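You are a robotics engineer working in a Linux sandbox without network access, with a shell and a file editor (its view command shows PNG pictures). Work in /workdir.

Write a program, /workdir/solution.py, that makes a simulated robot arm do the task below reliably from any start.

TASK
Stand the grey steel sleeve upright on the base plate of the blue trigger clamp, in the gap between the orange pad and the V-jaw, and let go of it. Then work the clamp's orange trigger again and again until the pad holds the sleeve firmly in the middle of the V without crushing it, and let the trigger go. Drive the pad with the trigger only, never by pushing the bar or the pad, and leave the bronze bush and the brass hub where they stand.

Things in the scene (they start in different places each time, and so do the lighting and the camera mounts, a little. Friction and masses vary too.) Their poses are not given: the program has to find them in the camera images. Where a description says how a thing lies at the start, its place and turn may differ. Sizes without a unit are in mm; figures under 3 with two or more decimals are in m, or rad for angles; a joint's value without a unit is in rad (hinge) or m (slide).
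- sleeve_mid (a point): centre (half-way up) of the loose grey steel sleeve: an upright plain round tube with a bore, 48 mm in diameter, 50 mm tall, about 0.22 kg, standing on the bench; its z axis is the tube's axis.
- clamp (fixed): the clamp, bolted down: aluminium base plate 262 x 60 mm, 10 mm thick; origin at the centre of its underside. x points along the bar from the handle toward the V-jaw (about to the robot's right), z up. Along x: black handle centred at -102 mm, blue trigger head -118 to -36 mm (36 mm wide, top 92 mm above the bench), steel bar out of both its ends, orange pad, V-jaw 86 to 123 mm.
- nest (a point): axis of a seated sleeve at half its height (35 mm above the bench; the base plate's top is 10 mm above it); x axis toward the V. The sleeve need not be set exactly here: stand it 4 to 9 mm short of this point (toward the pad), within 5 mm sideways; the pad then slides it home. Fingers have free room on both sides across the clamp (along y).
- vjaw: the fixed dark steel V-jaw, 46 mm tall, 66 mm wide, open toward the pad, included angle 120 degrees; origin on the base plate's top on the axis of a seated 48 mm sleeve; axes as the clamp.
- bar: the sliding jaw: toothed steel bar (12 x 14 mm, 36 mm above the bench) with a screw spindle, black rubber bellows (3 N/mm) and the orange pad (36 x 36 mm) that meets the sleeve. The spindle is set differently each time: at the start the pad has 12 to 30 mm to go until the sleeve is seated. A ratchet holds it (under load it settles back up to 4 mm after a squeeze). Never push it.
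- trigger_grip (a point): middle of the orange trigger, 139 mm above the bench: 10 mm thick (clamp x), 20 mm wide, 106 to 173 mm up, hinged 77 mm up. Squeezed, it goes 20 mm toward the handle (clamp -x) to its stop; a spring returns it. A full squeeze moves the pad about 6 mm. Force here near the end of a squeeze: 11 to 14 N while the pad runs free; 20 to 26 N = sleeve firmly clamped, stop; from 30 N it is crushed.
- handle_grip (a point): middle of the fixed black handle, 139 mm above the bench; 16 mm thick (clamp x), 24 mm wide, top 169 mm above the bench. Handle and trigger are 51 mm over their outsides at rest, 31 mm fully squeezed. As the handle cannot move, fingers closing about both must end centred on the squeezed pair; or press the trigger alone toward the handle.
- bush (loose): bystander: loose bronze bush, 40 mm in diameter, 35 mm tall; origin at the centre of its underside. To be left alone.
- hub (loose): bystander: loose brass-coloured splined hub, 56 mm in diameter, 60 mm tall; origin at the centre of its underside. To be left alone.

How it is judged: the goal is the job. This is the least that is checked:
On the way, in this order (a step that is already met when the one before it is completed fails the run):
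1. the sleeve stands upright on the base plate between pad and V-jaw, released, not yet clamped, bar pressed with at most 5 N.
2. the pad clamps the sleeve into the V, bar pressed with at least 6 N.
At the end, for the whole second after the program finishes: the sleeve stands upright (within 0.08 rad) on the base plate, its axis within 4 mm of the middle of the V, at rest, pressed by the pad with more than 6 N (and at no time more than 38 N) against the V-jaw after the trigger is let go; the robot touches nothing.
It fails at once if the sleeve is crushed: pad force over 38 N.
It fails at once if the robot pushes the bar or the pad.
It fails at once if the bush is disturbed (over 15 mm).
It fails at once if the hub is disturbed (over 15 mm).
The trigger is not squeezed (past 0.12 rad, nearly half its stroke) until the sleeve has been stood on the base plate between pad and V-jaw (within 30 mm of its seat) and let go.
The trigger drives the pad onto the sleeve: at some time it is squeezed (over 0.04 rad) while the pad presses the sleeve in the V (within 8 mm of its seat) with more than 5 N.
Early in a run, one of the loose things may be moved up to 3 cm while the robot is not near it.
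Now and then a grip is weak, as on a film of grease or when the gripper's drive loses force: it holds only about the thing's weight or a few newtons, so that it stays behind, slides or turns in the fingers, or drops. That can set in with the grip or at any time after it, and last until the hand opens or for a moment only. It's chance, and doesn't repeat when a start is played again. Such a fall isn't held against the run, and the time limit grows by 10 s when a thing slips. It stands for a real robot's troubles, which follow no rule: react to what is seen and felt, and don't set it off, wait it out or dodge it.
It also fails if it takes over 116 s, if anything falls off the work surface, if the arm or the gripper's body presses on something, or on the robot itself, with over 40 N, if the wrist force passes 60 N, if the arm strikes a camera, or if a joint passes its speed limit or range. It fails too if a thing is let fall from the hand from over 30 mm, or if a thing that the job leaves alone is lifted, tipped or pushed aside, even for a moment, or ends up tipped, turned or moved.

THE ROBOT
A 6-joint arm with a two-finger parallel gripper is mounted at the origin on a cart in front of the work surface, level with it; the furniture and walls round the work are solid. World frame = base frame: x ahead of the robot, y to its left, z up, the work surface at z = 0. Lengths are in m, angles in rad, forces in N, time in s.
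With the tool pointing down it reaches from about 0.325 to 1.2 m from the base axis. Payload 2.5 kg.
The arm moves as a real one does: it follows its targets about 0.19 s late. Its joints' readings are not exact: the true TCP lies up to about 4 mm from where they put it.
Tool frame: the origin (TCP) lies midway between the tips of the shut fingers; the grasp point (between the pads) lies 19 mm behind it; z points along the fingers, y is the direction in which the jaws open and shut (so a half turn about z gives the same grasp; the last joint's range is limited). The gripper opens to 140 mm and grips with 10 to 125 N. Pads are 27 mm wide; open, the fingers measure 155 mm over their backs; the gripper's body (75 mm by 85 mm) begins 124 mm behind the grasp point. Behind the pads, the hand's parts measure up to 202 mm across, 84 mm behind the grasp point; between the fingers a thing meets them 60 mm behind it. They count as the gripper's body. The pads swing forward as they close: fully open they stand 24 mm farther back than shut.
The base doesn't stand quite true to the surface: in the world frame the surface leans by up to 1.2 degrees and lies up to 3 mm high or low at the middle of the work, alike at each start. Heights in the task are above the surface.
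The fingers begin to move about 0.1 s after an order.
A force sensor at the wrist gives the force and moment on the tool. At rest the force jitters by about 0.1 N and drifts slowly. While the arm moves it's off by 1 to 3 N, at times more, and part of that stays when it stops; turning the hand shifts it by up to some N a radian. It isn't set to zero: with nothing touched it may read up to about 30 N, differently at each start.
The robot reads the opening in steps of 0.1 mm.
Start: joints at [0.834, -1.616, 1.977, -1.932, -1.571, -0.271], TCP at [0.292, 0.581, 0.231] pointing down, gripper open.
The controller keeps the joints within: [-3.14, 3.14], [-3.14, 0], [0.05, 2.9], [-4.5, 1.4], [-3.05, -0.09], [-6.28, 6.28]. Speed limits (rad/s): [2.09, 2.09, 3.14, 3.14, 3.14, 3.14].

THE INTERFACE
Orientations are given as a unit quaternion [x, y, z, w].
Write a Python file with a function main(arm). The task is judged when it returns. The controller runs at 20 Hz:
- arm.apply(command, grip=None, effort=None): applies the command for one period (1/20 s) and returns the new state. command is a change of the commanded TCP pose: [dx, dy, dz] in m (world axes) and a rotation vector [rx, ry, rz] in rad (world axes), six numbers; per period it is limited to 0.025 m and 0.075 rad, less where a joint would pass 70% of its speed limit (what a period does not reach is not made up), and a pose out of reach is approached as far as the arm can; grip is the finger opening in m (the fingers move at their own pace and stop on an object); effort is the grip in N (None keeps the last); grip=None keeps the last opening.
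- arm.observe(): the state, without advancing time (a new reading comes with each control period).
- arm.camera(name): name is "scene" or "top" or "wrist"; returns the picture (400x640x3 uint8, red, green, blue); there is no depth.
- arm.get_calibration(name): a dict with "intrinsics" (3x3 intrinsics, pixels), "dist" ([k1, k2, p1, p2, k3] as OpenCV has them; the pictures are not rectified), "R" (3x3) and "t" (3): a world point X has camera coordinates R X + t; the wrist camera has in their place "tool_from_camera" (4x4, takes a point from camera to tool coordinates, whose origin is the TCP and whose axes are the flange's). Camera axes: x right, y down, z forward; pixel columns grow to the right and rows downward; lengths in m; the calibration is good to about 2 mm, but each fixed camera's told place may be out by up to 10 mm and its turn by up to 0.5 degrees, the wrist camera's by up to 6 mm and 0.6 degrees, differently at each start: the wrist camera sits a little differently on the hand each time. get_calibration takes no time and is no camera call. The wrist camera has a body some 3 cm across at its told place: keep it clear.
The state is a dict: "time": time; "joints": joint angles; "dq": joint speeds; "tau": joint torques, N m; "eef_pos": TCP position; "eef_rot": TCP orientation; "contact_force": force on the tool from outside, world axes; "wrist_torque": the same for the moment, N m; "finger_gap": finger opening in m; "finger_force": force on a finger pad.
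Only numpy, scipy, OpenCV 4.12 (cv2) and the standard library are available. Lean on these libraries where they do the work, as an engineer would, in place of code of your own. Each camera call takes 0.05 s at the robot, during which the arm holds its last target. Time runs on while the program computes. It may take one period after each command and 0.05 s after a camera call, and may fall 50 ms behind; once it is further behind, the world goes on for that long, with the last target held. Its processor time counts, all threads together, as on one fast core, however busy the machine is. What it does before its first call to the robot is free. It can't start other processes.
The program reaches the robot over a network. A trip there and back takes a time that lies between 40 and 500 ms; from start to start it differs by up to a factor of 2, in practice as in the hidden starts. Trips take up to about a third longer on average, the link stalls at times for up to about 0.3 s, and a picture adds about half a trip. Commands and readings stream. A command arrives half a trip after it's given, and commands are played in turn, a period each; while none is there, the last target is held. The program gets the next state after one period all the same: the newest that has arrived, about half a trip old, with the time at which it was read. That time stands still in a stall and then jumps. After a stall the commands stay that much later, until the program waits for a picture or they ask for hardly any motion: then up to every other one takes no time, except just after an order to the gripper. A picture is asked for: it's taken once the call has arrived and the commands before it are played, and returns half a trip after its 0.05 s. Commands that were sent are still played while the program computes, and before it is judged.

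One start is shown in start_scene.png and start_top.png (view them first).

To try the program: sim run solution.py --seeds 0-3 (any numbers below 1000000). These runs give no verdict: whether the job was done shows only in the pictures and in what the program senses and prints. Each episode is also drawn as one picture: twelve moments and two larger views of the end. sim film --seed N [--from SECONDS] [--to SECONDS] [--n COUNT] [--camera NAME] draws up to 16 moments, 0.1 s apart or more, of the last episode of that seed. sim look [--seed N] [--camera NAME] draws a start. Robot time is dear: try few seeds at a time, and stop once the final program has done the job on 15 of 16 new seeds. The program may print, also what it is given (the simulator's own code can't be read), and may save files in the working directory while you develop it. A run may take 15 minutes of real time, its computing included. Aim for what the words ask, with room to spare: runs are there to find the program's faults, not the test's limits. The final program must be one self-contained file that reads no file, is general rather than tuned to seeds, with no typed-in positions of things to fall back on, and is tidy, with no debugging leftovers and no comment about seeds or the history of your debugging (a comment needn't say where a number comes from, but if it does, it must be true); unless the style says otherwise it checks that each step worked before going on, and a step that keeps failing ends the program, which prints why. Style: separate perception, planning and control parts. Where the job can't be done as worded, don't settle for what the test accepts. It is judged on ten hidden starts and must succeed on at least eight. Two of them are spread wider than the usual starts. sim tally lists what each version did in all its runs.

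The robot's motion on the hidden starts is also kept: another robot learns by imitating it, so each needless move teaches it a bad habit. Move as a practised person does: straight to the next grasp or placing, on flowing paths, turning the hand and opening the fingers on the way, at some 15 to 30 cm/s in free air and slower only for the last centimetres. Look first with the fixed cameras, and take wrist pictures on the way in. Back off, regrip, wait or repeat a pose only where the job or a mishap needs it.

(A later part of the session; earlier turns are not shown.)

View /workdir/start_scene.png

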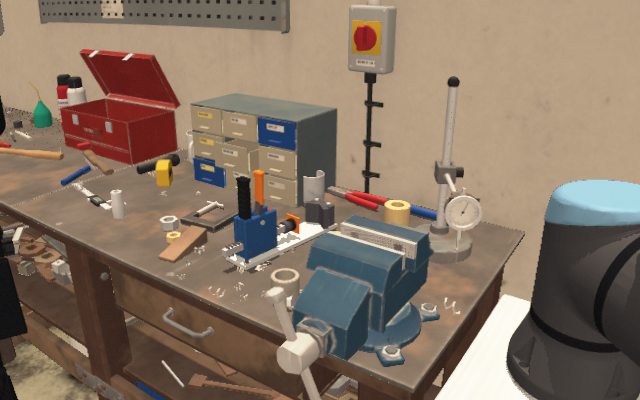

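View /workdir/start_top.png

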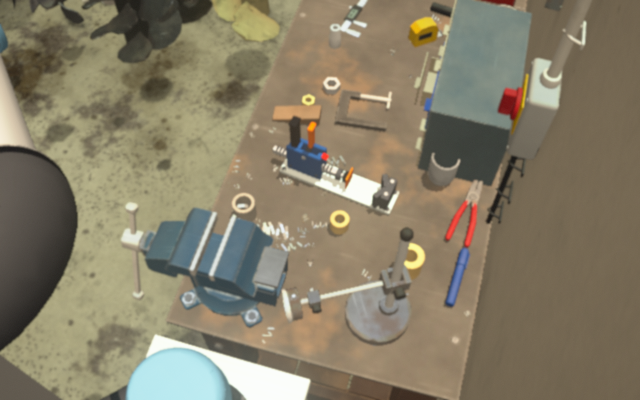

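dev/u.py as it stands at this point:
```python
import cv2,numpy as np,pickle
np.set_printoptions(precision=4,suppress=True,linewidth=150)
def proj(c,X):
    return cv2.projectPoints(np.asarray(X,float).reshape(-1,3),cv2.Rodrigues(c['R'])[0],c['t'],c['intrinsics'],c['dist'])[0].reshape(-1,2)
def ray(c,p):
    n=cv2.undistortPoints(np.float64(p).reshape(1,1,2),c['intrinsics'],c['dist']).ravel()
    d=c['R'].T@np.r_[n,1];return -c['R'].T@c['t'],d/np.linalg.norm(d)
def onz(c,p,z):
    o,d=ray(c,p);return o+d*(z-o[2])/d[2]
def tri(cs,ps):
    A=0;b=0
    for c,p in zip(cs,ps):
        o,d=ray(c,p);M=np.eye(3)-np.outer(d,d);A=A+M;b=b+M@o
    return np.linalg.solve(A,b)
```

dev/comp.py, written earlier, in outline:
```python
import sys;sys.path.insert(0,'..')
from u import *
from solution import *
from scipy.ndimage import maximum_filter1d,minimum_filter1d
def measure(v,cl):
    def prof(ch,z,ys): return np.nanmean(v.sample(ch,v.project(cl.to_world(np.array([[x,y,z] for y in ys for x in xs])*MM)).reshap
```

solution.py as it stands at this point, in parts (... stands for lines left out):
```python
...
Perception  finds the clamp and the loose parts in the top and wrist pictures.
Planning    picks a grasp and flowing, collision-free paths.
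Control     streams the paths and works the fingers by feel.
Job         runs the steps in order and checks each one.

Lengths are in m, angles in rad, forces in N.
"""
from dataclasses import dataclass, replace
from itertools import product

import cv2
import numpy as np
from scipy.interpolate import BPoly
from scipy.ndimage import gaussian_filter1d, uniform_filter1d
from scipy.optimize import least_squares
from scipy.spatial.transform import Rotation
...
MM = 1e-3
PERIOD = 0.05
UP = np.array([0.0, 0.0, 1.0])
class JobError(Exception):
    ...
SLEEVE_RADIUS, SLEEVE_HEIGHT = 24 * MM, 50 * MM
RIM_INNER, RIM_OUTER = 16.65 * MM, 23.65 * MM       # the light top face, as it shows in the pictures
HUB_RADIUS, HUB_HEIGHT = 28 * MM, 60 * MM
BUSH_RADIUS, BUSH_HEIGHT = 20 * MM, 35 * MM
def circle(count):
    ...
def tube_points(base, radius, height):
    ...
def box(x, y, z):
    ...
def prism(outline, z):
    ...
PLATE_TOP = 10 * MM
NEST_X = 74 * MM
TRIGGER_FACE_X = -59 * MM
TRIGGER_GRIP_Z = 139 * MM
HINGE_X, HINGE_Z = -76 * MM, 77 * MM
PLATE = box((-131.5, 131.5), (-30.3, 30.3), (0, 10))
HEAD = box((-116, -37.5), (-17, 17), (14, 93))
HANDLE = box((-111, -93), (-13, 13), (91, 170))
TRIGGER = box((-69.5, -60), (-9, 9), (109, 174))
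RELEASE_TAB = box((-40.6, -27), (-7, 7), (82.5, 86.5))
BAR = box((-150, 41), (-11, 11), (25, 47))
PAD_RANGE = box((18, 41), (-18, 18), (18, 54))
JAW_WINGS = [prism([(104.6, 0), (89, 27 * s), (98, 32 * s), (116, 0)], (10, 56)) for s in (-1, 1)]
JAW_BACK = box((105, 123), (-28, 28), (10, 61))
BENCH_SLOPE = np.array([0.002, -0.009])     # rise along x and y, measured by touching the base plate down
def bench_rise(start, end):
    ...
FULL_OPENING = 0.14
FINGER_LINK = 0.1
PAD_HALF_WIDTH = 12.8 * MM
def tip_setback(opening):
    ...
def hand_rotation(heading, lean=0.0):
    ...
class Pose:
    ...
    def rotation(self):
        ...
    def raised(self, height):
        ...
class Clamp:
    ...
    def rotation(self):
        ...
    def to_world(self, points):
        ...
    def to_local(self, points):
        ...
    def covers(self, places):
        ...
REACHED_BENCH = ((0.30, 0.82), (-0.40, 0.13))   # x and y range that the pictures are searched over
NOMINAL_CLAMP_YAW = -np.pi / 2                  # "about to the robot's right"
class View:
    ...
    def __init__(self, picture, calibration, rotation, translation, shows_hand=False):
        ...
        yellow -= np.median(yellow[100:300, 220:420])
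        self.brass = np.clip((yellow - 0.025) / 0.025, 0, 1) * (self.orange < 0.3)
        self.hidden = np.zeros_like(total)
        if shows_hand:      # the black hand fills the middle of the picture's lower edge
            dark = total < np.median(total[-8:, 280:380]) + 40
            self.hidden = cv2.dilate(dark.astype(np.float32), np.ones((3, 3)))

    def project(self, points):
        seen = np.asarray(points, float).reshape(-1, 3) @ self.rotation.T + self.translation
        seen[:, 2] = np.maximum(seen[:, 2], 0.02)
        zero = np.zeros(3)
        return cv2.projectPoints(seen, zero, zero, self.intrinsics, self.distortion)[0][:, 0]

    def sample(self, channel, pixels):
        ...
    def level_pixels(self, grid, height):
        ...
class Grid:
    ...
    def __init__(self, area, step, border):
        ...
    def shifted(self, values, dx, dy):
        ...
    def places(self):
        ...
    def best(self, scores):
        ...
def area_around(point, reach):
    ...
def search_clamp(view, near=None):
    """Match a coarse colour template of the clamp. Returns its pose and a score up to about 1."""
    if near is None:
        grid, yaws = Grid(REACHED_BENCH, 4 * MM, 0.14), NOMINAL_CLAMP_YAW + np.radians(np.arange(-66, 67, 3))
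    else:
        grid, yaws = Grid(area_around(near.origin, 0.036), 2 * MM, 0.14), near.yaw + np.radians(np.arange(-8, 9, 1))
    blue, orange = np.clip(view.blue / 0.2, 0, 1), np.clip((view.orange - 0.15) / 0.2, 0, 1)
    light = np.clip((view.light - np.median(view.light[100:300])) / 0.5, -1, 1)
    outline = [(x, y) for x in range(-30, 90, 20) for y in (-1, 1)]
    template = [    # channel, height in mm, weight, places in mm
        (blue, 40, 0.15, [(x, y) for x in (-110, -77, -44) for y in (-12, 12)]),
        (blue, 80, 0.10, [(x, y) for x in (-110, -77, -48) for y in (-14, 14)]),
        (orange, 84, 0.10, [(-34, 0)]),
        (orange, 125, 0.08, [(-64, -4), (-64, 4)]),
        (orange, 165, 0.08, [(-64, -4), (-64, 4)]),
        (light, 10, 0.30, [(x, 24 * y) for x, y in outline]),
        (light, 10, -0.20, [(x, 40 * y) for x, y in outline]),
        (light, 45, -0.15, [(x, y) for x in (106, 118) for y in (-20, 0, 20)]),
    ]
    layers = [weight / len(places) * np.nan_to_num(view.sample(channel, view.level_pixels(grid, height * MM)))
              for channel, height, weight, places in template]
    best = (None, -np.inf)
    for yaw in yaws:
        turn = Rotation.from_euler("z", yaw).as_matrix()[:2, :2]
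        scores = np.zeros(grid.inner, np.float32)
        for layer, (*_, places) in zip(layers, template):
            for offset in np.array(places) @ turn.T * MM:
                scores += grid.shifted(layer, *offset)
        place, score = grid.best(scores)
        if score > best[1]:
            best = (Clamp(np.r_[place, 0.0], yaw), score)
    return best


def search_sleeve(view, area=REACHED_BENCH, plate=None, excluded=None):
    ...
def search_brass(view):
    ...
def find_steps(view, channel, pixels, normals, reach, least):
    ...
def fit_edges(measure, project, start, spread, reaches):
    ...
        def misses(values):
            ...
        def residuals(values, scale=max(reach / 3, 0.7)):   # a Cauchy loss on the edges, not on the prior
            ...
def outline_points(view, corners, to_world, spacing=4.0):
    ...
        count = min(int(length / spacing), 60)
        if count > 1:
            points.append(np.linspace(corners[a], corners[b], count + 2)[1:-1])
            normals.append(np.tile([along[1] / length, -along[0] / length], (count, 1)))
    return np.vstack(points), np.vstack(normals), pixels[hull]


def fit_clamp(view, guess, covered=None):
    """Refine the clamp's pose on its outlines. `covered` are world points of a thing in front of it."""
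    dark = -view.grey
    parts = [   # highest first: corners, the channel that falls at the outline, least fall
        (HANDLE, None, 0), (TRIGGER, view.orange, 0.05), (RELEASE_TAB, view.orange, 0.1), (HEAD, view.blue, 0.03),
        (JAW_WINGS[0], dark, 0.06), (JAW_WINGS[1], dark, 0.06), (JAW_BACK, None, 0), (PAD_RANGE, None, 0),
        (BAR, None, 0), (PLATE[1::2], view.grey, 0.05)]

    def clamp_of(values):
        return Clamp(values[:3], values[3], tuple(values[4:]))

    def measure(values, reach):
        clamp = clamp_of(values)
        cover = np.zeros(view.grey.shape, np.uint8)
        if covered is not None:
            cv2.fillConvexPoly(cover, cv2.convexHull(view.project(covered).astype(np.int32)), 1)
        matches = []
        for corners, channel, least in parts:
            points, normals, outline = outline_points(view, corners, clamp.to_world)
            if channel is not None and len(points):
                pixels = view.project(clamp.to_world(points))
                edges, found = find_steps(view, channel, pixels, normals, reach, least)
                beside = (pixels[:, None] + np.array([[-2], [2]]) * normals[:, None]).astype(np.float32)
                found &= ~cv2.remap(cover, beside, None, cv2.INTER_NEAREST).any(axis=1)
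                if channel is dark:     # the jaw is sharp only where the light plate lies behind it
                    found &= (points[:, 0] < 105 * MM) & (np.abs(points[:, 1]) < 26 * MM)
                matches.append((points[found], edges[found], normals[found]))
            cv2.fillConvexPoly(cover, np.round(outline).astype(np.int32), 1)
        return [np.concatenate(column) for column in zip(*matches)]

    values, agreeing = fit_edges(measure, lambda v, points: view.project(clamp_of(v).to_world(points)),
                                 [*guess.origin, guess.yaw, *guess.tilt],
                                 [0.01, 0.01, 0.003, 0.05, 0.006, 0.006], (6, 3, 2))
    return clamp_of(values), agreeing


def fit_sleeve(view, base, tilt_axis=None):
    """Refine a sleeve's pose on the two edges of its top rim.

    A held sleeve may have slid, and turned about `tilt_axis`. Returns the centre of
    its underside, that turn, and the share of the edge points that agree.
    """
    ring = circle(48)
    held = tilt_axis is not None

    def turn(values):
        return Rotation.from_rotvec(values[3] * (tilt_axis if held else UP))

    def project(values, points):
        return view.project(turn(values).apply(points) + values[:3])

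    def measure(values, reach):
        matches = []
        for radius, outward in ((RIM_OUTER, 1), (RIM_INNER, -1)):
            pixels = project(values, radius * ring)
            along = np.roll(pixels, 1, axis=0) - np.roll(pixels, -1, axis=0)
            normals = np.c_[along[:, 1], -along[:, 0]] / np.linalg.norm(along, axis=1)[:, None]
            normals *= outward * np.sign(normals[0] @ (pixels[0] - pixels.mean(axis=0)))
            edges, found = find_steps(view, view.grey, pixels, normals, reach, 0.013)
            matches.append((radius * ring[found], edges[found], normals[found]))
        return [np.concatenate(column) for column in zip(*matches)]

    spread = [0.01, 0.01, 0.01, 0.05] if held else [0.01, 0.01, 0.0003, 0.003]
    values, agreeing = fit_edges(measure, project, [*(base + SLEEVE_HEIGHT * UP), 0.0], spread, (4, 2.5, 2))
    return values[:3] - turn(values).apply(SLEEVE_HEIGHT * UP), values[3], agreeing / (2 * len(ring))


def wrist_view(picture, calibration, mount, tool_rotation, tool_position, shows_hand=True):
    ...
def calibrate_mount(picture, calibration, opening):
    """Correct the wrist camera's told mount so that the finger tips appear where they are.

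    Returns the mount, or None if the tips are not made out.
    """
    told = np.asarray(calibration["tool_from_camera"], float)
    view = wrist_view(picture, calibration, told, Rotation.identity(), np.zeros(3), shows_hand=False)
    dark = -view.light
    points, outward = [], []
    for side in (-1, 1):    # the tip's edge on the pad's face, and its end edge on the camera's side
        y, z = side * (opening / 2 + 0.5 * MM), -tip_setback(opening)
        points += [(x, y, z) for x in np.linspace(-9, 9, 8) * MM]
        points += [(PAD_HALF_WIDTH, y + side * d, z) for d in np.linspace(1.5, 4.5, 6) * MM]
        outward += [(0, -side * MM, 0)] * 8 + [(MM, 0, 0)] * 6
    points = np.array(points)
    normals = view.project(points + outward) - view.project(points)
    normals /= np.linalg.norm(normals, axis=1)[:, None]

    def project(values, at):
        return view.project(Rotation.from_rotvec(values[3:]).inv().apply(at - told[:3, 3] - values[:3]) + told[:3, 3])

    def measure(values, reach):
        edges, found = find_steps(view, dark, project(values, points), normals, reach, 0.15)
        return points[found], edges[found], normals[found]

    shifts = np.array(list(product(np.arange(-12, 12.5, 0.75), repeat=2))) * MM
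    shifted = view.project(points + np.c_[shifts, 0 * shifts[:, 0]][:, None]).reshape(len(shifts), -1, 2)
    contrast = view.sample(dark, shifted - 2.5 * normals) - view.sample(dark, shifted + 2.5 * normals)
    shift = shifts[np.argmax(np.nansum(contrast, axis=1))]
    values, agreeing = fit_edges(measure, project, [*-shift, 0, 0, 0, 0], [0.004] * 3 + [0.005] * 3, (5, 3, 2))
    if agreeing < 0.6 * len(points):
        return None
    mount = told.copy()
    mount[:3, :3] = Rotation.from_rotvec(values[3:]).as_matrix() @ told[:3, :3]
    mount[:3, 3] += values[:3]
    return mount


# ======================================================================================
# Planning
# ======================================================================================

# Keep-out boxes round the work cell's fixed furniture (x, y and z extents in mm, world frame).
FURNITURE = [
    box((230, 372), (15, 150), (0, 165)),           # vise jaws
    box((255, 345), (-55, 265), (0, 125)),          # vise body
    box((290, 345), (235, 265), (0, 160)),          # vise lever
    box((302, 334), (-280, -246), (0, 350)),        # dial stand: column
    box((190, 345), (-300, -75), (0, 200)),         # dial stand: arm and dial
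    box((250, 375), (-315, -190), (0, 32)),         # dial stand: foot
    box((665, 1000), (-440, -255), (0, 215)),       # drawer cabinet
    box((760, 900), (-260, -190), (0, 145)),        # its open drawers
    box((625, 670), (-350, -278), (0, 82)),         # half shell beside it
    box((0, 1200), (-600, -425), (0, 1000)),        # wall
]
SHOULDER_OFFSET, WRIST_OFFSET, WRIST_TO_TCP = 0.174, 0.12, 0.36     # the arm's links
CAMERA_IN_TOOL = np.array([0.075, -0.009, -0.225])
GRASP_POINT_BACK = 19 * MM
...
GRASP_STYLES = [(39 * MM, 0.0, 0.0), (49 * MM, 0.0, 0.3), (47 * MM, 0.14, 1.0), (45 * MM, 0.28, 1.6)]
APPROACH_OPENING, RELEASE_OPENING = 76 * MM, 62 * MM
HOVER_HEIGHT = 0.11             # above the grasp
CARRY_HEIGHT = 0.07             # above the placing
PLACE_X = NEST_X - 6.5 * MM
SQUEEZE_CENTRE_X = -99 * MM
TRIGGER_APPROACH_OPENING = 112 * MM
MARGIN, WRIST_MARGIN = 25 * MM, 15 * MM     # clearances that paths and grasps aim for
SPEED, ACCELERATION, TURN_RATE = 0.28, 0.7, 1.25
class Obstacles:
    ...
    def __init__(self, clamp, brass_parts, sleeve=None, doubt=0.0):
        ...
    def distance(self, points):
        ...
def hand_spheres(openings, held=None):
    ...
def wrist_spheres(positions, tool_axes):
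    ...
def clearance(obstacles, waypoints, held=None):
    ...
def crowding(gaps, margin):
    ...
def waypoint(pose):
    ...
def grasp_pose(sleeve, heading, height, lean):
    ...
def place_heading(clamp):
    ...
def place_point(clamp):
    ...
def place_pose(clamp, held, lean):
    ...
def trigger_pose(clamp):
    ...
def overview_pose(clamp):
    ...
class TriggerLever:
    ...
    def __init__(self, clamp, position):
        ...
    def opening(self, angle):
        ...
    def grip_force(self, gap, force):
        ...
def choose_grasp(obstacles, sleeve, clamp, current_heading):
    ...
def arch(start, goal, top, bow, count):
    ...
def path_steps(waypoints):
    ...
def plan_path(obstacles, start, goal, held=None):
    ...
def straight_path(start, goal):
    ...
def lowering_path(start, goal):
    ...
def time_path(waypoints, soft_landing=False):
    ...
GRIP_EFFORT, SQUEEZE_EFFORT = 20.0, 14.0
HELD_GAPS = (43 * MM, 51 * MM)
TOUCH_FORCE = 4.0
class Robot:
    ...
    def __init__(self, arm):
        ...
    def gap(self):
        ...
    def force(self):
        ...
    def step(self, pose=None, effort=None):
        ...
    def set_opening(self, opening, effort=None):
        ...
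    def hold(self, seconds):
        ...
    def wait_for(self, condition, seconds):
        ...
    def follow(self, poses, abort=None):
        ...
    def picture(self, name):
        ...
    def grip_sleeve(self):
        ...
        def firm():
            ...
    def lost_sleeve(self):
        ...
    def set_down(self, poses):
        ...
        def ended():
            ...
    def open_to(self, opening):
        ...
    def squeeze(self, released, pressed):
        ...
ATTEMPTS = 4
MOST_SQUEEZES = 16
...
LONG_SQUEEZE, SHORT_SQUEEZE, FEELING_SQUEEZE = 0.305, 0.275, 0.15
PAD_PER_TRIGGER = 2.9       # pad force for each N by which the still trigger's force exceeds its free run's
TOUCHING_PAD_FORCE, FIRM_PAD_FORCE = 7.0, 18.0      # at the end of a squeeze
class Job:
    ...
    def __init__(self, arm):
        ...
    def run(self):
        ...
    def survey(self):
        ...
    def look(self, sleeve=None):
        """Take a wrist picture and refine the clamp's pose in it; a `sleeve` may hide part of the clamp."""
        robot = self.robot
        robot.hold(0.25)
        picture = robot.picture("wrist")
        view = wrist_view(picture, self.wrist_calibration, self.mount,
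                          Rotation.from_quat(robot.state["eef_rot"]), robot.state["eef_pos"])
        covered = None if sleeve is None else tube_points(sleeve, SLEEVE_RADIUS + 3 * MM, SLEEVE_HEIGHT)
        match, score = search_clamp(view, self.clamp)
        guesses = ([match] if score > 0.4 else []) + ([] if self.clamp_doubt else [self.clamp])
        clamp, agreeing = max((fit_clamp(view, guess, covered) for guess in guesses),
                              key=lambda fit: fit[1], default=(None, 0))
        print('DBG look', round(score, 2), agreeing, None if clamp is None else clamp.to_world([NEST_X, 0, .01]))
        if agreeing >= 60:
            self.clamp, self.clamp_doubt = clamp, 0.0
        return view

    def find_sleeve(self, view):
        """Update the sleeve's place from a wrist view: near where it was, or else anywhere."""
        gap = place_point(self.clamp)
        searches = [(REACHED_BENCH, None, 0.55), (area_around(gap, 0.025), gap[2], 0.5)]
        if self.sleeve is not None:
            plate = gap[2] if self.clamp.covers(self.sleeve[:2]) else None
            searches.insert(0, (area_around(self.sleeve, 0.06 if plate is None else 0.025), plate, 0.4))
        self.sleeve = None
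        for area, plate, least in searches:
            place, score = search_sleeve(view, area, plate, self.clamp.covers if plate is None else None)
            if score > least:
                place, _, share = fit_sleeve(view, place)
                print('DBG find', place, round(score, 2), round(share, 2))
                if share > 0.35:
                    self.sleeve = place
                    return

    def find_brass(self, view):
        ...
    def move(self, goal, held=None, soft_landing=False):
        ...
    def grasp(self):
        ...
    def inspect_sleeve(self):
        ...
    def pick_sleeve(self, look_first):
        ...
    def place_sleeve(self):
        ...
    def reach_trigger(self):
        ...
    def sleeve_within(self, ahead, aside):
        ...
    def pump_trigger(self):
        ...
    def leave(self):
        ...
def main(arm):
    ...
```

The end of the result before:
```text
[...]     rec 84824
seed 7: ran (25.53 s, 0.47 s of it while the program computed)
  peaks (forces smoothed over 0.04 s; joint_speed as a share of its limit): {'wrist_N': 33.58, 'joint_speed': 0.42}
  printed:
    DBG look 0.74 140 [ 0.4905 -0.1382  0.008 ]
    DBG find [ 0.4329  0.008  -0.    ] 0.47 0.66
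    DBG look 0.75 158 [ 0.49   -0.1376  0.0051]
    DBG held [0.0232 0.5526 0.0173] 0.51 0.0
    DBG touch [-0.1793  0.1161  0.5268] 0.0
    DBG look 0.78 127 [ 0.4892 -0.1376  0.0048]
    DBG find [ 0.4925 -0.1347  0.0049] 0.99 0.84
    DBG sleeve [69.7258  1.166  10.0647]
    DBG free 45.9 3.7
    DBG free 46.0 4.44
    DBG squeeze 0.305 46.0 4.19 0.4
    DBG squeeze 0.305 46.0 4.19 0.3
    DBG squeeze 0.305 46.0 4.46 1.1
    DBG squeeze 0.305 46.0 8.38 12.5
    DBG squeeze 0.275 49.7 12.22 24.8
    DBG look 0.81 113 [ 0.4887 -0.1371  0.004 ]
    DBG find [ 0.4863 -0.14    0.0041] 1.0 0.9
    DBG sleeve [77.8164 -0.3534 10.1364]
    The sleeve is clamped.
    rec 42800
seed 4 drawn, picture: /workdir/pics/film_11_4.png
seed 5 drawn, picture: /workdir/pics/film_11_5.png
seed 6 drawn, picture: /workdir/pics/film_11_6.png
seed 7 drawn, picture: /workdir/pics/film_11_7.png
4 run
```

```bash
cd /workdir/dev; cat > log.py <<'E'
import sys
from u import *
from scipy.spatial.transform import Rotation as Rot
d=pickle.load(open('../data/r_%s.pkl'%sys.argv[1],'rb'));L=d['log'];f0=L[0][3]['contact_force'];print([(p[0],p[3]) for p in d['pics']])
for i in range(int(sys.argv[2]),min(len(L),int(sys.argv[3])),int(sys.argv[4])):
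    c,g,e,s=L[i];print(i,'%.2f'%s['time'],(c[:3]*1e3).round(1),None if g is None else round(g*1e3,1),'gap %.1f ff %.1f'%(s['finger_gap']*1e3,s['finger_force']),(s['contact_force']-f0).round(1),(s['eef_pos']*1e3).round(1),np.degrees(Rot.from_quat(s['eef_rot']).as_euler('ZYX')[:2]).round())
E
python3 log.py 73023 70 200 1; python3 log.py 65527 135 200 1; python3 - <<'E'
import pickle,cv2,numpy as np
g=lambda f,i:pickle.load(open('../data/r_%s.pkl'%f,'rb'))['pics'][i][1][...,::-1]
cv2.imwrite('m.png',np.vstack([np.hstack([g('65527',2),g('65527',3),g('73023',2)]),np.hstack([g('42800',2),g('42800',3),g('84824',2)])]))
E
```

View /workdir/dev/m.png

View /workdir/pics/film_11_4.png

View /workdir/pics/film_11_5.png

```text
[('top', 0), ('wrist', 0), ('wrist', 65)]
70 5.20 [ 0.9  0.6 -7. ] None gap 76.0 ff 0.0 [-0.2 -0.1  0.1] [481.5 -55.  140. ] [91.  0.]
71 5.23 [ 0.8  0.5 -9.2] None gap 76.0 ff 0.0 [ 0.1 -0.3 -0. ] [481.5 -55.  140. ] [91. -0.]
72 5.29 [  0.7   0.4 -11. ] None gap 76.0 ff 0.0 [-0.1 -0.2 -0.1] [481.5 -55.  140. ] [92.  0.]
73 5.34 [  0.5   0.3 -11.6] None gap 76.0 ff 0.0 [-0.1 -0.1 -0.1] [481.6 -54.9 139.9] [92.  0.]
74 5.39 [  0.3   0.2 -11. ] None gap 76.0 ff 0.0 [0.1 0.1 0.1] [481.8 -54.8 139.7] [92.  0.]
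75 5.44 [ 0.2  0.1 -9.6] None gap 76.0 ff 0.0 [-0.3 -0.1  0.2] [482.2 -54.7 138.9] [92.  0.]
76 5.48 [ 0.1  0.1 -8.3] None gap 76.0 ff 0.0 [-0.1 -0.4  0.4] [482.6 -54.5 137.6] [93.  0.]
77 5.53 [ 0.1  0.  -7.1] None gap 76.0 ff 0.0 [ 0.1 -0.2  0.5] [483.3 -54.1 134.9] [93.  0.]
78 5.57 [ 0.   0.  -6.2] None gap 76.0 ff 0.0 [ 0.3 -0.6  1. ] [483.9 -53.9 132.3] [94.  0.]
79 5.62 [ 0.   0.  -5.3] None gap 76.0 ff 0.0 [ 0.2 -0.3  0.8] [484.7 -53.5 126.9] [95.  0.]
80 5.63 [ 0.   0.  -4.6] None gap 76.0 ff 0.0 [-0.6 -0.3  0.9] [485.  -53.3 124.6] [95.  0.]
81 5.68 [ 0.   0.  -3.9] None gap 76.0 ff 0.0 [ 0.2 -0.6  0.8] [485.9 -52.9 116.9] [96.  0.]
82 5.79 [ 0.   0.  -3.4] None gap 76.0 ff 0.0 [ 0.4 -0.3  0.8] [487.1 -52.2  97.1] [97.  0.]
83 5.84 [ 0.   0.  -2.9] None gap 76.0 ff 0.0 [-0.1 -0.1  0.8] [487.5 -51.9  87.5] [98.  0.]
84 5.89 [ 0.   0.  -2.5] None gap 76.0 ff 0.0 [-0.2 -0.3 -0.1] [487.7 -51.7  78.4] [98. -0.]
85 5.91 [ 0.   0.  -2.2] None gap 76.0 ff 0.0 [-0.4 -0.1 -0.3] [487.7 -51.6  75.6] [98. -0.]
86 5.96 [ 0.   0.  -1.9] None gap 76.0 ff 0.0 [-0.4 -0.2  0.1] [487.7 -51.4  68. ] [99. -0.]
87 6.03 [ 0.   0.  -1.6] None gap 76.0 ff 0.0 [-0.2 -0.4 -0.4] [487.8 -51.3  59.3] [99. -0.]
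[('top', 0), ('wrist', 0), ('wrist', 60), ('wrist', 136)]
135 8.11 [0. 0. 0.] None gap 46.6 ff 21.4 [ 0.3 -0.5 -3. ] [ 524.9 -216.9  114.1] [57. 16.]
136 8.57 [ 0.  -0.  -0.4] None gap 46.6 ff 21.4 [-0.1  0.4 -2.3] [ 528.2 -220.8  106.6] [57. 16.]
137 8.62 [ 0.3 -0.6 -1.2] None gap 46.6 ff 21.4 [ 0.2  0.3 -2.1] [ 528.2 -220.9  106.6] [57. 16.]
138 8.64 [ 0.9 -2.1 -1.8] None gap 46.6 ff 21.4 [ 0.2  0.2 -2.2] [ 528.2 -220.9  106.6] [57. 16.]
139 8.69 [ 1.5 -3.8 -2.1] None gap 46.6 ff 21.4 [ 0.2  0.4 -2.2] [ 528.2 -220.9  106.5] [57. 16.]
140 8.78 [ 1.8 -4.5 -2.2] None gap 46.6 ff 21.4 [ 0.1  0.4 -2.2] [ 528.2 -220.9  106.5] [57. 16.]
141 8.83 [ 1.6 -4.  -2.2] None gap 46.6 ff 21.4 [-0.1  0.4 -2.1] [ 528.2 -220.9  106.5] [57. 16.]
142 8.88 [ 1.1 -2.8 -2.3] None gap 46.6 ff 21.4 [-0.   0.5 -1.8] [ 528.3 -220.9  106.4] [57. 16.]
143 8.94 [ 0.2 -0.5 -3.5] None gap 46.6 ff 21.4 [-0.   0.7 -2.4] [ 528.3 -221.1  105.9] [57. 16.]
144 8.99 [ 0.   0.  -4.6] None gap 46.6 ff 21.4 [-0.2  0.9 -2. ] [ 528.5 -221.6  105.4] [57. 16.]
145 9.04 [ 0.   0.  -5.9] None gap 46.6 ff 21.4 [-0.6  1.  -1.6] [ 529.  -222.7  104.4] [57. 16.]
146 9.09 [ 0.   0.  -6.4] None gap 46.6 ff 21.4 [-0.2  0.7 -1.5] [ 529.8 -224.8  103.1] [57. 16.]
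147 9.13 [ 0.  0. -6.] None gap 46.6 ff 21.4 [ 0.1  0.3 -1.4] [ 530.8 -227.1  101.7] [57. 16.]
148 9.19 [ 0.   0.  -5.2] None gap 46.6 ff 21.4 [-0.3  0.1 -1.9] [ 532.2 -230.7   99.6] [57. 16.]
149 9.23 [ 0.   0.  -4.5] None gap 46.6 ff 21.4 [ 0.6 -0.6 -1.8] [ 533.2 -233.1   97.8] [57. 16.]
150 9.28 [ 0.   0.  -3.8] None gap 46.6 ff 21.4 [ 0.8 -0.4 -2. ] [ 534.2 -235.4   95.2] [57. 16.]
151 9.35 [ 0.   0.  -3.3] None gap 46.6 ff 21.4 [ 0.1 -0.1 -1. ] [ 535.  -237.4   90.5] [57. 16.]
152 9.39 [ 0.   0.  -2.8] None gap 46.6 ff 21.4 [ 0.3  0.  -1.5] [ 535.3 -238.1   86.7] [57. 16.]
153 9.43 [ 0.   0.  -2.5] None gap 46.6 ff 24.0 [-1.6  3.7 19.2] [ 535.8 -238.8   83. ] [57. 16.]
154 9.48 [0. 0. 0.] 62.0 gap 46.6 ff 26.5 [-0.8  3.5 21.1] [ 536.5 -239.6   78.4] [57. 16.]
155 9.55 [0. 0. 0.] None gap 46.6 ff 30.6 [-0.3  4.2 23.6] [ 536.9 -240.1   71.8] [57. 16.]
156 9.60 [0. 0. 0.] None gap 46.6 ff 33.8 [-0.9  4.5 25.4] [ 537.1 -240.3   67.2] [57. 16.]
157 9.63 [0. 0. 0.] None gap 46.6 ff 36.0 [-0.5  4.8 26.9] [ 537.2 -240.4   64.4] [57. 16.]
```

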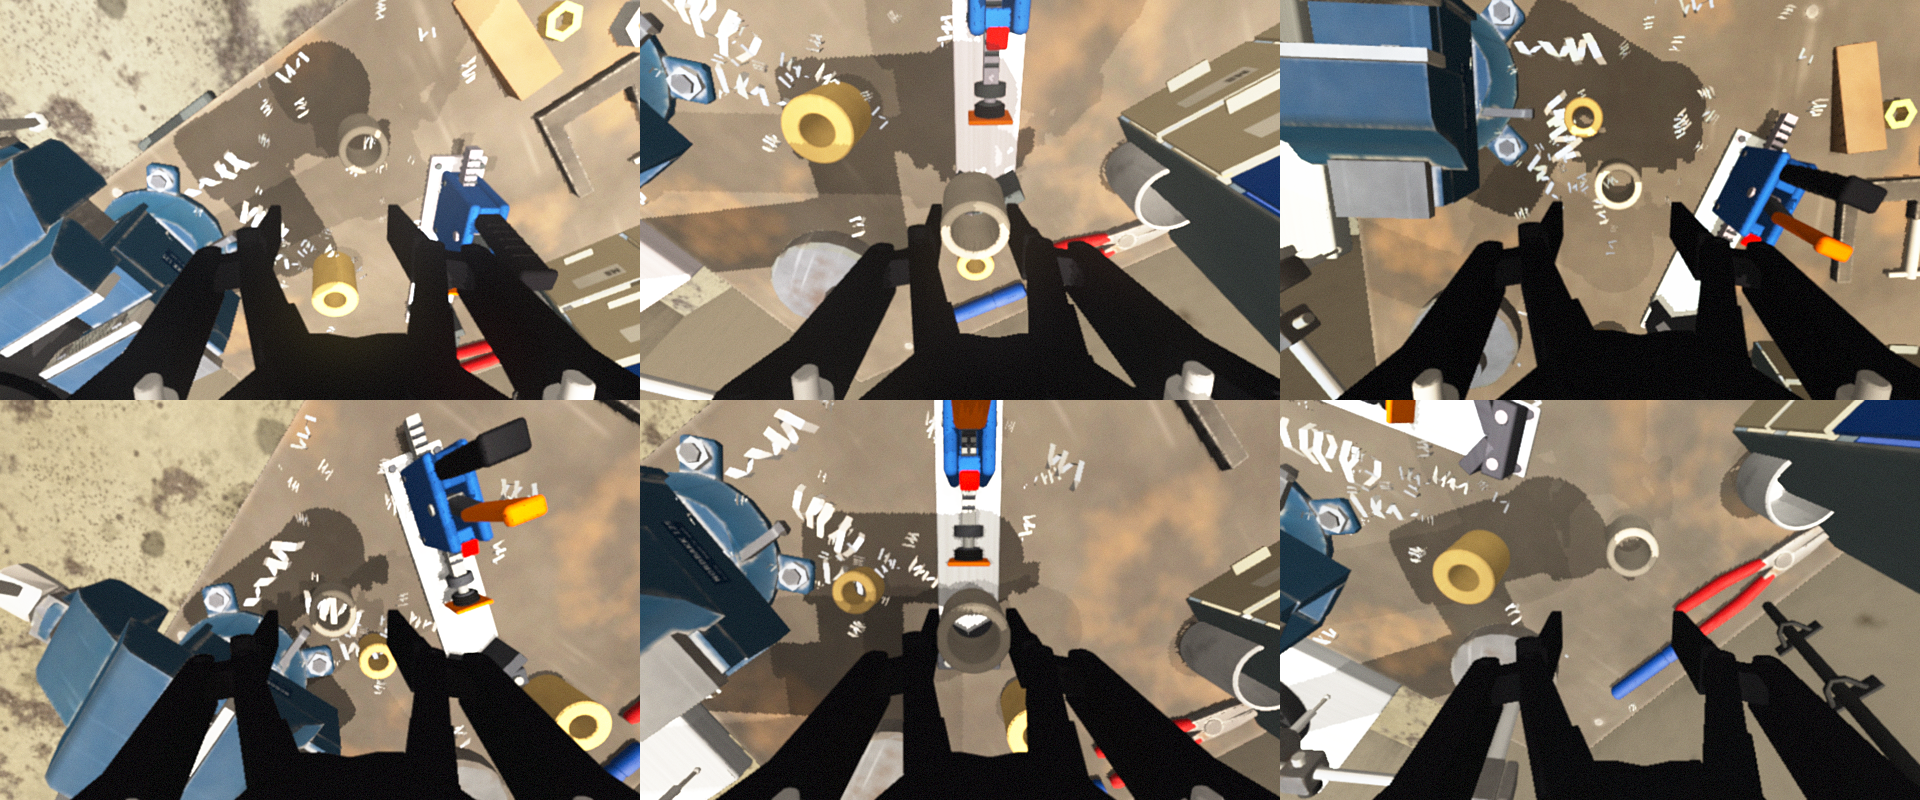

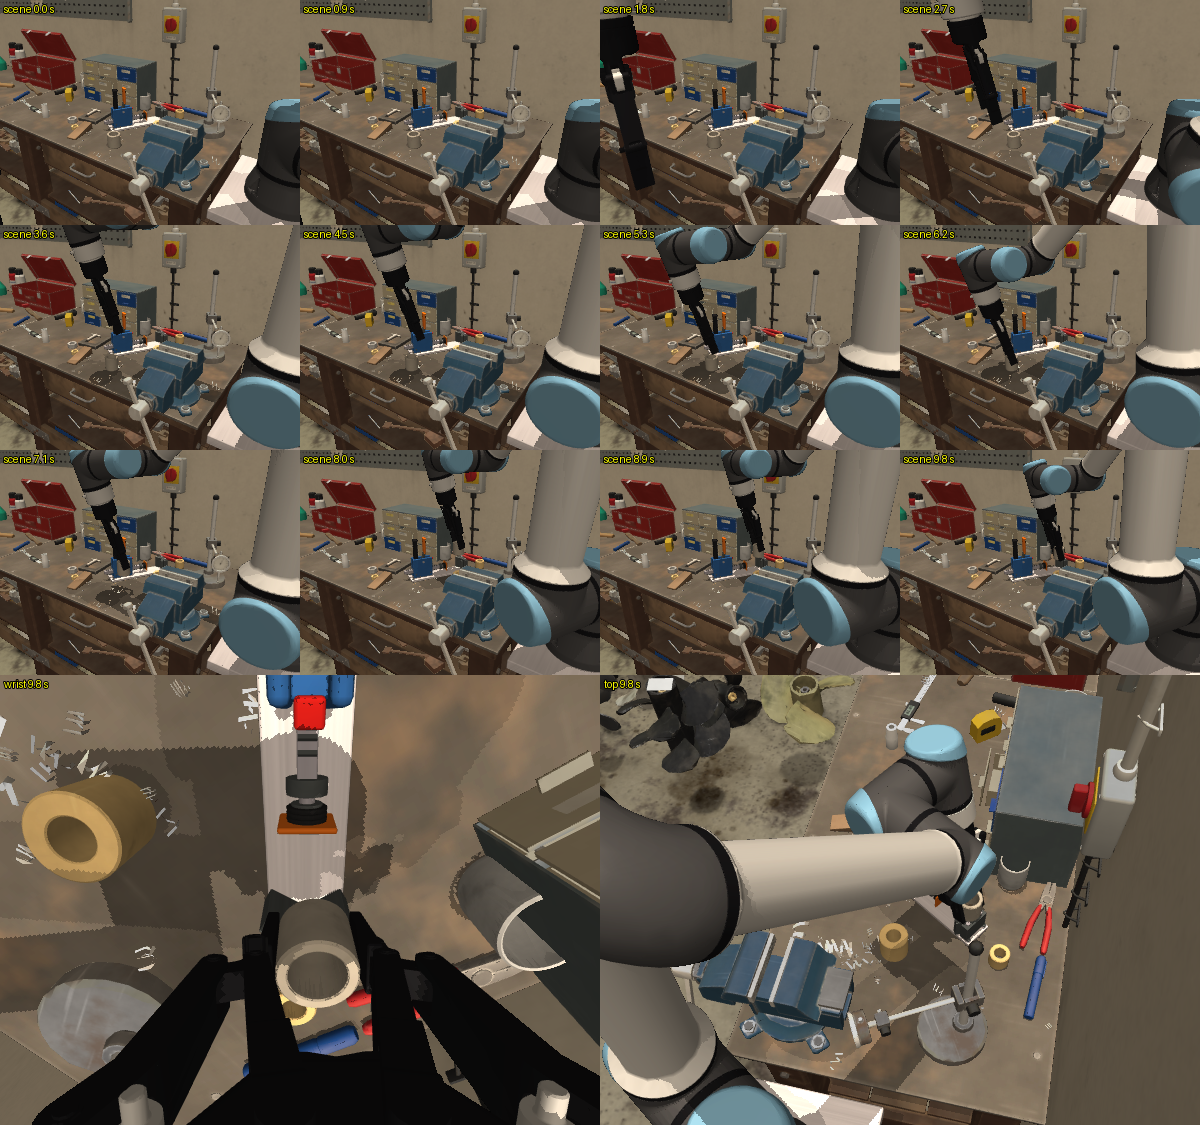

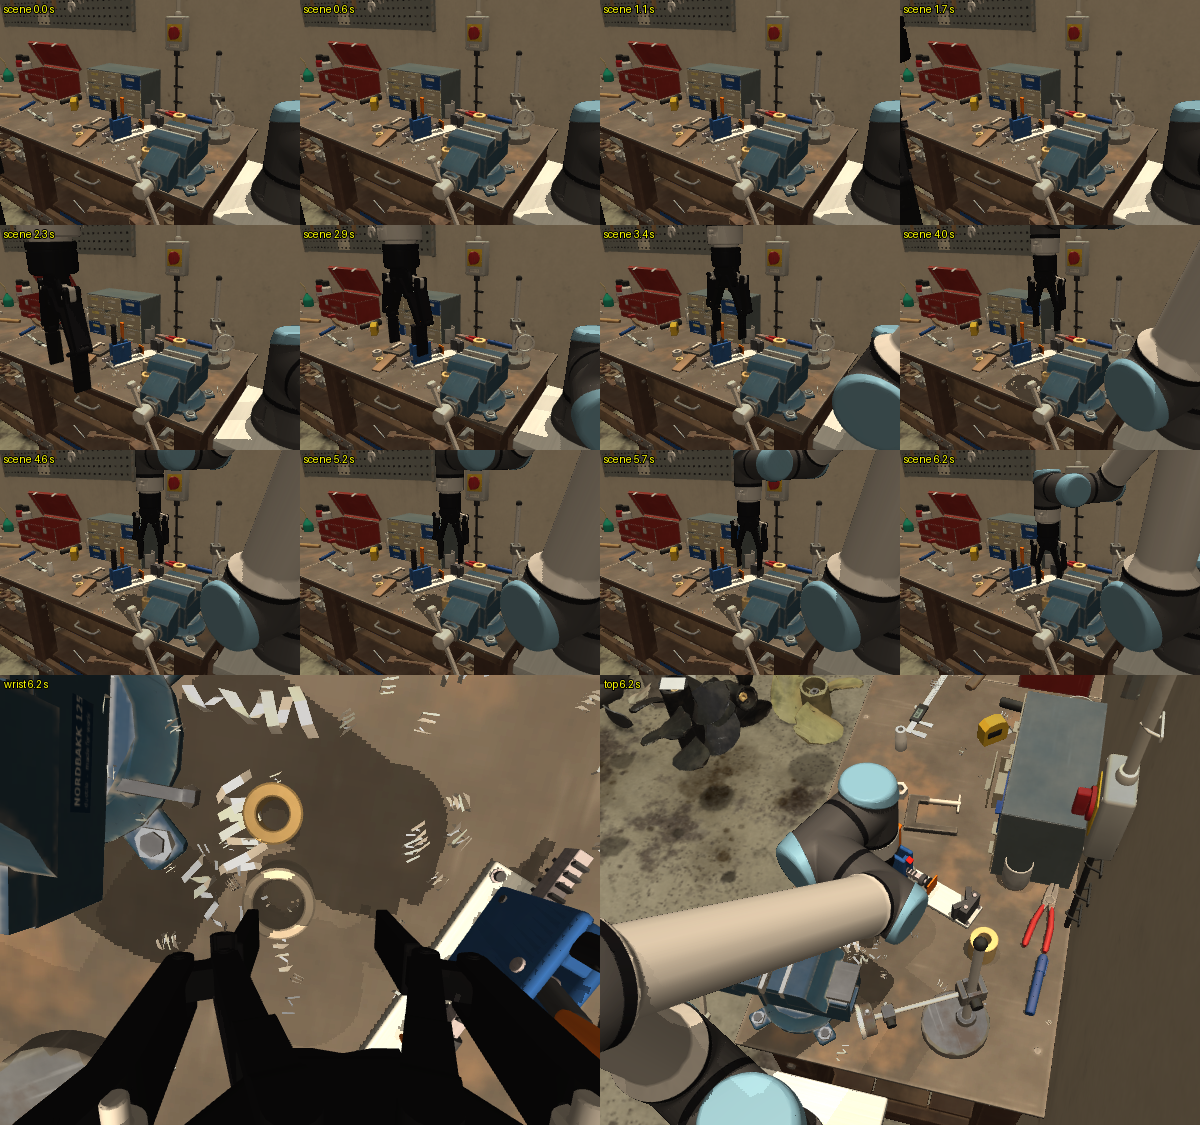

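```bash
cd /workdir; sim film --seed 5 --from 3.2 --to 6.2 --n 16 --camera wrist; cd dev; python3 log.py 73023 35 71 2; python3 - <<'E'
import pickle
d=pickle.load(open('../data/r_73023.pkl','rb'));print([(p[2]['time'],p[2]['eef_pos']) for p in d['pics']])
E
```

```text
picture: /workdir/pics/part_1_5.png
[('top', 0), ('wrist', 0), ('wrist', 65)]
35 2.82 [  3.9 -13.2  -1.2] 98.1 gap 108.8 ff 0.0 [ 0.7 -0.5  0.9] [378.4 294.3 223.1] [76. -0.]
37 2.88 [  3.9 -13.2  -1.3] 95.4 gap 106.8 ff 0.0 [ 0.  -0.4 -0.3] [383.6 276.7 222.1] [77. -0.]
39 2.99 [  3.9 -13.2  -1.5] 92.8 gap 103.8 ff 0.0 [ 0.1 -0.9  0.9] [392.2 248.1 220.4] [78. -0.]
41 3.08 [  3.9 -13.1  -1.7] 90.1 gap 102.1 ff 0.0 [-0.1  0.3 -0.3] [398.7 226.2 218.9] [79. -0.]
43 3.23 [  3.9 -13.1  -2. ] 87.5 gap 98.1 ff 0.0 [ 0.2 -0.3  1.3] [410.5 186.7 215.8] [81. -0.]
45 3.31 [  3.9 -13.   -2.5] 84.9 gap 95.6 ff 0.0 [-0.5 -0.3  1.4] [417.1 164.7 213.9] [82. -0.]
47 3.40 [  3.8 -12.9  -3.1] 82.3 gap 93.2 ff 0.0 [-0.5 -0.2 -0. ] [424.  141.3 211.6] [83. -0.]
49 3.52 [  3.6 -12.2  -4.2] 79.7 gap 90.2 ff 0.0 [ 0.1  0.3 -0.4] [433.5 109.5 208. ] [84.  0.]
51 3.62 [ 2.7 -9.2 -5.1] 77.7 gap 87.6 ff 0.0 [-1.   0.3 -0.4] [440.6  85.8 204.9] [85.  0.]
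53 3.68 [ 1.6 -5.2 -6.2] 76.5 gap 86.2 ff 0.0 [ 0.3  0.7 -0.1] [445.8  68.4 202.4] [86.  0.]
55 3.80 [ 0.4 -1.2 -5.9] 76.0 gap 82.7 ff 0.0 [ 0.2 -0.6 -0.2] [454.9  38.1 197. ] [87.  0.]
57 3.92 [ 0.  -0.  -2.7] 76.0 gap 79.8 ff 0.0 [-0.5 -0.6  0.2] [464.4   6.1 189.3] [89.  0.]
59 3.98 [ 0.  -0.  -0.4] None gap 78.7 ff 0.0 [ 1.  -0.8  0.1] [467.8  -5.6 185.7] [89.  0.]
61 4.12 [0. 0. 0.] None gap 76.6 ff 0.0 [-0.2 -0.8  0.2] [475.9 -33.8 172.7] [91.  0.]
63 4.21 [0. 0. 0.] None gap 76.2 ff 0.0 [ 0.8 -1.3  0.5] [478.8 -44.1 163.5] [91.  0.]
65 4.92 [ 0.1  0.1 -0.1] None gap 76.0 ff 0.0 [ 0.  -0.1  0.1] [481.5 -55.  140. ] [91.  0.]
67 5.04 [ 0.6  0.4 -1.3] None gap 76.0 ff 0.0 [ 0.2 -0.   0.1] [481.5 -55.  140. ] [91.  0.]
69 5.15 [ 0.9  0.6 -4.8] None gap 76.0 ff 0.0 [-0.1  0.   0.3] [481.5 -55.  140. ] [91.  0.]
[(0.4417, array([0.29195203, 0.58076436, 0.23122069])), (0.9333, array([0.29195044, 0.58076355, 0.23121493])), (4.7917, array([ 0.48148131, -0.05497271,  0.14009192]))]
```

View /workdir/pics/part_1_5.png

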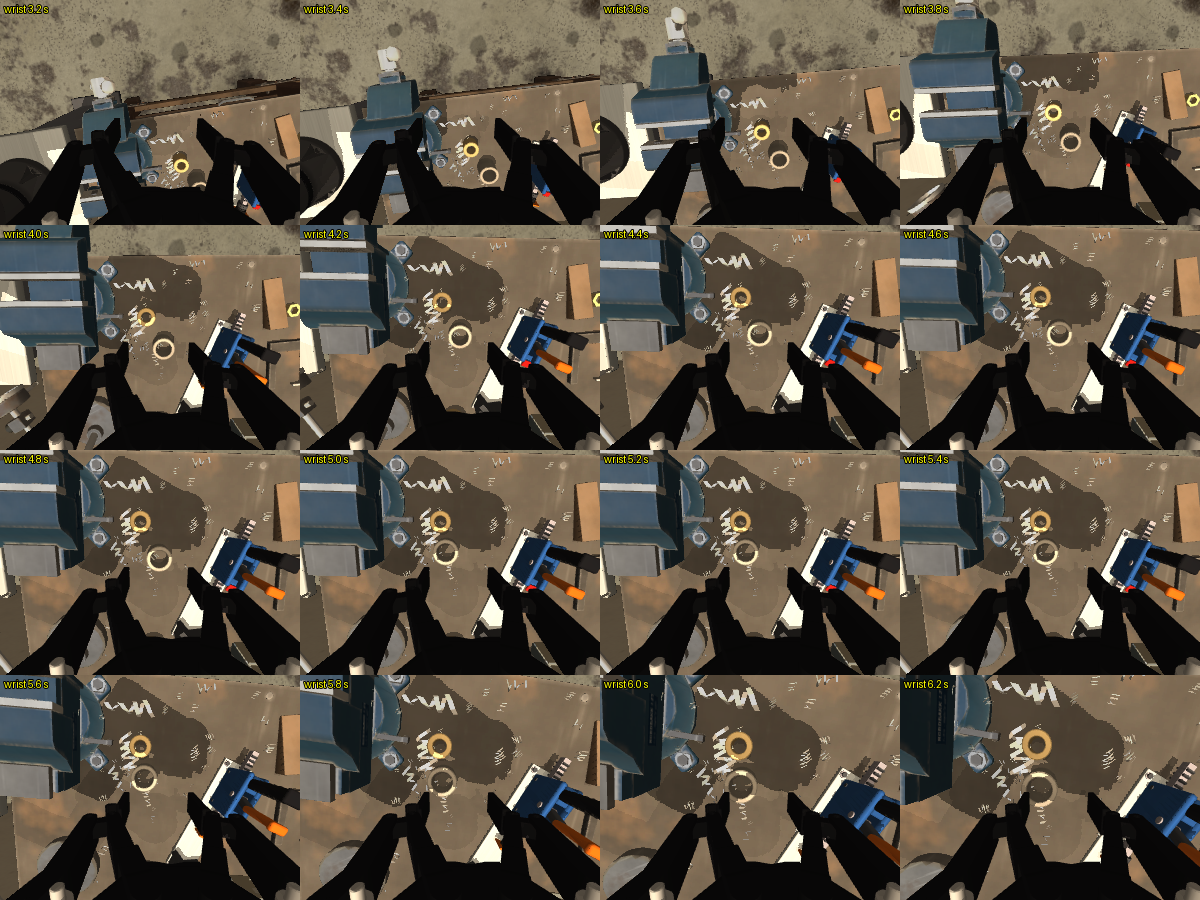

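```bash
cd /workdir/dev; cat > ed.py <<'E'
s=open('../solution.py').read()
def rep(a,b):
    global s
    assert a in s,a
    s=s.replace(a,b)
def between(a,b,new):
    global s
    i=s.index(a);j=s.index(b,i);s=s[:i]+new+s[j:]
def save(): open('../solution.py','w').write(s)
E
python3 - <<'E'
from ed import *
rep('from dataclasses import','from copy import copy\nfrom dataclasses import')
rep('''    def project(self, points):
''','''    def without(self, points):
        """The same view with the outline of these world points hidden."""
        other = copy(self)
        other.hidden = cv2.fillConvexPoly(self.hidden.copy(), cv2.convexHull(self.project(points).astype(np.int32)), 1)
        return other

    def project(self, points):
''')
between('    template = [','    best = (None, -np.inf)','''    template = [    # channel, height in mm, weight, usual value (stands in where unseen), places in mm
        (blue, 40, 0.15, 0.8, [(x, y) for x in (-110, -77, -44) for y in (-12, 12)]),
        (blue, 80, 0.10, 0.7, [(x, y) for x in (-110, -77, -48) for y in (-14, 14)]),
        (orange, 85, 0.16, 0.4, [(-38, 0), (-30, 0)]),
        (orange, 125, 0.08, 0.8, [(-64, -4), (-64, 4)]),
        (orange, 165, 0.08, 0.8, [(-64, -4), (-64, 4)]),
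        (light, 10, 0.30, 0.6, [(x, 24 * y) for x, y in outline]),
        (light, 10, -0.20, 0.0, [(x, 40 * y) for x, y in outline]),
        (light, 45, -0.15, -0.6, [(x, y) for x in (106, 118) for y in (-20, 0, 20)]),
    ]
    layers = [weight / len(places) * np.nan_to_num(view.sample(channel, view.level_pixels(grid, z * MM)), nan=usual)
              for channel, z, weight, usual, places in template]
''')
rep('''def fit_clamp(view, guess, covered=None):
    """Refine the clamp's pose on its outlines. `covered` are world points of a thing in front of it."""''','''def fit_clamp(view, guess):
    """Refine the clamp's pose on its outlines. Returns it with the number of edge points that agree."""''')
rep('''        if covered is not None:
            cv2.fillConvexPoly(cover, cv2.convexHull(view.project(covered).astype(np.int32)), 1)
''','')
rep('def fit_sleeve','''def locate_clamp(view, known):
    """The clamp's exact pose in a wrist view, given a rough one; None if the view does not confirm one."""
    fits = [fit_clamp(view, guess) for guess in (search_clamp(view, known)[0], known)]
    for clamp, agreeing in sorted(fits, key=lambda fit: -fit[1]):
        # The long edges agree anywhere along the bar; the red release tab shows the place there.
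        probes = clamp.to_world(np.array([(-38, 0, 86), (-30, 0, 86), (-23, 0, 86)]) * MM)
        rear, front, beyond = view.sample(view.orange, view.project(probes)[None])[0]
        if agreeing >= 60 and rear - beyond > 0.3 and front - beyond > 0.3:
            return clamp
    return None


def fit_sleeve''')
between("        covered = None if sleeve","    def find_sleeve",'''        around = view if sleeve is None else view.without(tube_points(sleeve, SLEEVE_RADIUS + 2 * MM, SLEEVE_HEIGHT))
        clamp = locate_clamp(around, self.clamp)
        print('DBG look', None if clamp is None else clamp.to_world([NEST_X, 0, .01]))
        if clamp is not None:
            self.clamp, self.clamp_doubt = clamp, 0.0
        return view

''')
rep("box((302, 334), (-280, -246), (0, 350))","box((307, 335), (-281, -253), (0, 351))")
save()
E
cat > t7.py <<'E'
from comp import *
import glob
rng=np.random.default_rng(0)
for f in sorted(glob.glob('../data/r_*')):
    d,cl0,V=views(f[10:15]);P=d['pics'][2:];print(f[10:15],'top nest',cl0.to_world([NEST_X,0,.01]),round(np.degrees(cl0.yaw)))
    for k,v in enumerate(V[:3]):
        s=P[k][2];w=v
        if k==1:
            R=Rotation.from_quat(s['eef_rot']);w=v.without(tube_points(s['eef_pos']-R.apply([0,0,.019])-.044*UP,.027,.055))
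        ref=locate_clamp(w,cl0);res=[]
        for t in range(6):
            c=locate_clamp(w,Clamp(cl0.origin+np.r_[rng.uniform(-.018,.018,2),0],cl0.yaw+rng.uniform(-.05,.05)))
            res.append(None if c is None else -1 if ref is None else round(float(np.linalg.norm((place_point(c)-place_point(ref))[:2])*1e3),1))
        o=''
        if k==0:
            a,sa=search_sleeve(v,excluded=cl0.covers);b,sb=search_sleeve(v,excluded=lambda p:cl0.covers(p)|(np.linalg.norm(p-a[:2],axis=-1)<.012))
            o='sleeve %.2f/%.2f false %.2f/%.2f'%(sa,fit_sleeve(v,a)[2],sb,fit_sleeve(v,b)[2])
        print('   ',k,None if ref is None else (ref.to_world([NEST_X,0,.01]),round(np.degrees(ref.yaw)),fit_clamp(w,ref)[1]),res,o)
E
python3 t7.py
```

```text
42800 top nest [ 0.4845 -0.1319  0.01  ] -126
    0 (array([ 0.4906, -0.1381,  0.0081]), -124, 147) [0.1, 0.1, 0.1, 0.1, 0.0, 0.0] sleeve 0.47/0.67 false 0.35/0.36
    1 (array([ 0.49  , -0.1376,  0.0052]), -124, 157) [0.0, 0.0, 0.0, 0.0, 0.0, 0.0] 
    2 (array([ 0.4901, -0.1372,  0.0089]), -124, 127) [0.0, 0.0, 0.0, 0.0, 0.1, 0.0] 
65527 top nest [ 0.5317 -0.2221  0.01  ] -123
    0 None [None, None, None, None, None, None] sleeve 0.70/0.82 false 0.50/0.32
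    1 (array([ 0.5475, -0.2205,  0.0067]), -122, 98) [0.0, 0.0, 0.0, 0.0, 0.0, 0.0] 
73023 top nest [ 0.5615 -0.1971  0.01  ] -111
    0 None [None, None, None, None, None, None] sleeve 1.00/0.96 false 0.42/0.28
74451 top nest [ 0.6136 -0.0739  0.01  ] -63
    0 (array([ 0.6309, -0.0847,  0.0062]), -60, 211) [0.0, 0.0, 0.0, 0.0, 0.0, 0.0] sleeve 0.92/0.96 false 0.46/0.38
    1 (array([ 0.6313, -0.0834,  0.0048]), -59, 159) [0.1, 0.0, 0.0, 0.0, 0.2, 0.0] 
    2 (array([ 0.6313, -0.0844,  0.0067]), -60, 140) [0.1, 0.0, 0.3, 0.2, 0.1, 0.2] 
81302 top nest [ 0.644 -0.082  0.01 ] -90
    0 (array([ 0.64  , -0.0871,  0.0082]), -87, 170) [0.0, 0.0, 0.0, 0.0, 0.0, 0.0] sleeve 1.00/1.00 false 0.42/0.27
    1 (array([ 0.6407, -0.0869,  0.0057]), -87, 165) [0.0, 0.0, 0.0, 0.1, 0.0, 0.0] 
    2 (array([ 0.6394, -0.0867,  0.0077]), -87, 134) [0.1, 0.1, 0.1, 0.2, 0.4, 0.1] 
82839 top nest [ 0.5526 -0.1124  0.01  ] -102
    0 None [None, None, None, None, None, None] sleeve 0.83/0.82 false 0.41/0.18
    1 (array([ 0.5542, -0.107 ,  0.0063]), -102, 149) [0.0, 0.0, 0.0, 0.3, 0.0, 0.0] 
    2 (array([ 0.5552, -0.1066,  0.0091]), -103, 136) [0.1, 0.1, 0.1, 0.0, 0.0, 0.1] 
84824 top nest [ 0.5229 -0.0704  0.01  ] -72
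    0 None [None, None, None, None, None, None] sleeve 1.00/1.00 false 0.37/0.23
    1 (array([ 0.5271, -0.0735,  0.0052]), -70, 144) [0.0, 0.0, 0.0, 0.0, 0.0, 0.0] 
    2 (array([ 0.5278, -0.0729,  0.0054]), -70, 131) [0.0, 0.0, 0.0, 0.0, 0.0, 0.0] 
91570 top nest [ 0.5415 -0.1491  0.01  ] -111
    0 None [None, None, None, None, None, None] sleeve 0.88/0.96 false 0.52/0.38
    1 (array([ 0.5395, -0.1461,  0.0068]), -110, 166) [0.0, 0.0, 0.0, 0.0, 0.0, 0.0] 
    2 (array([ 0.541 , -0.1451,  0.0092]), -110, 136) [0.1, 0.2, 0.1, 0.2, 0.1, 0.1]
```

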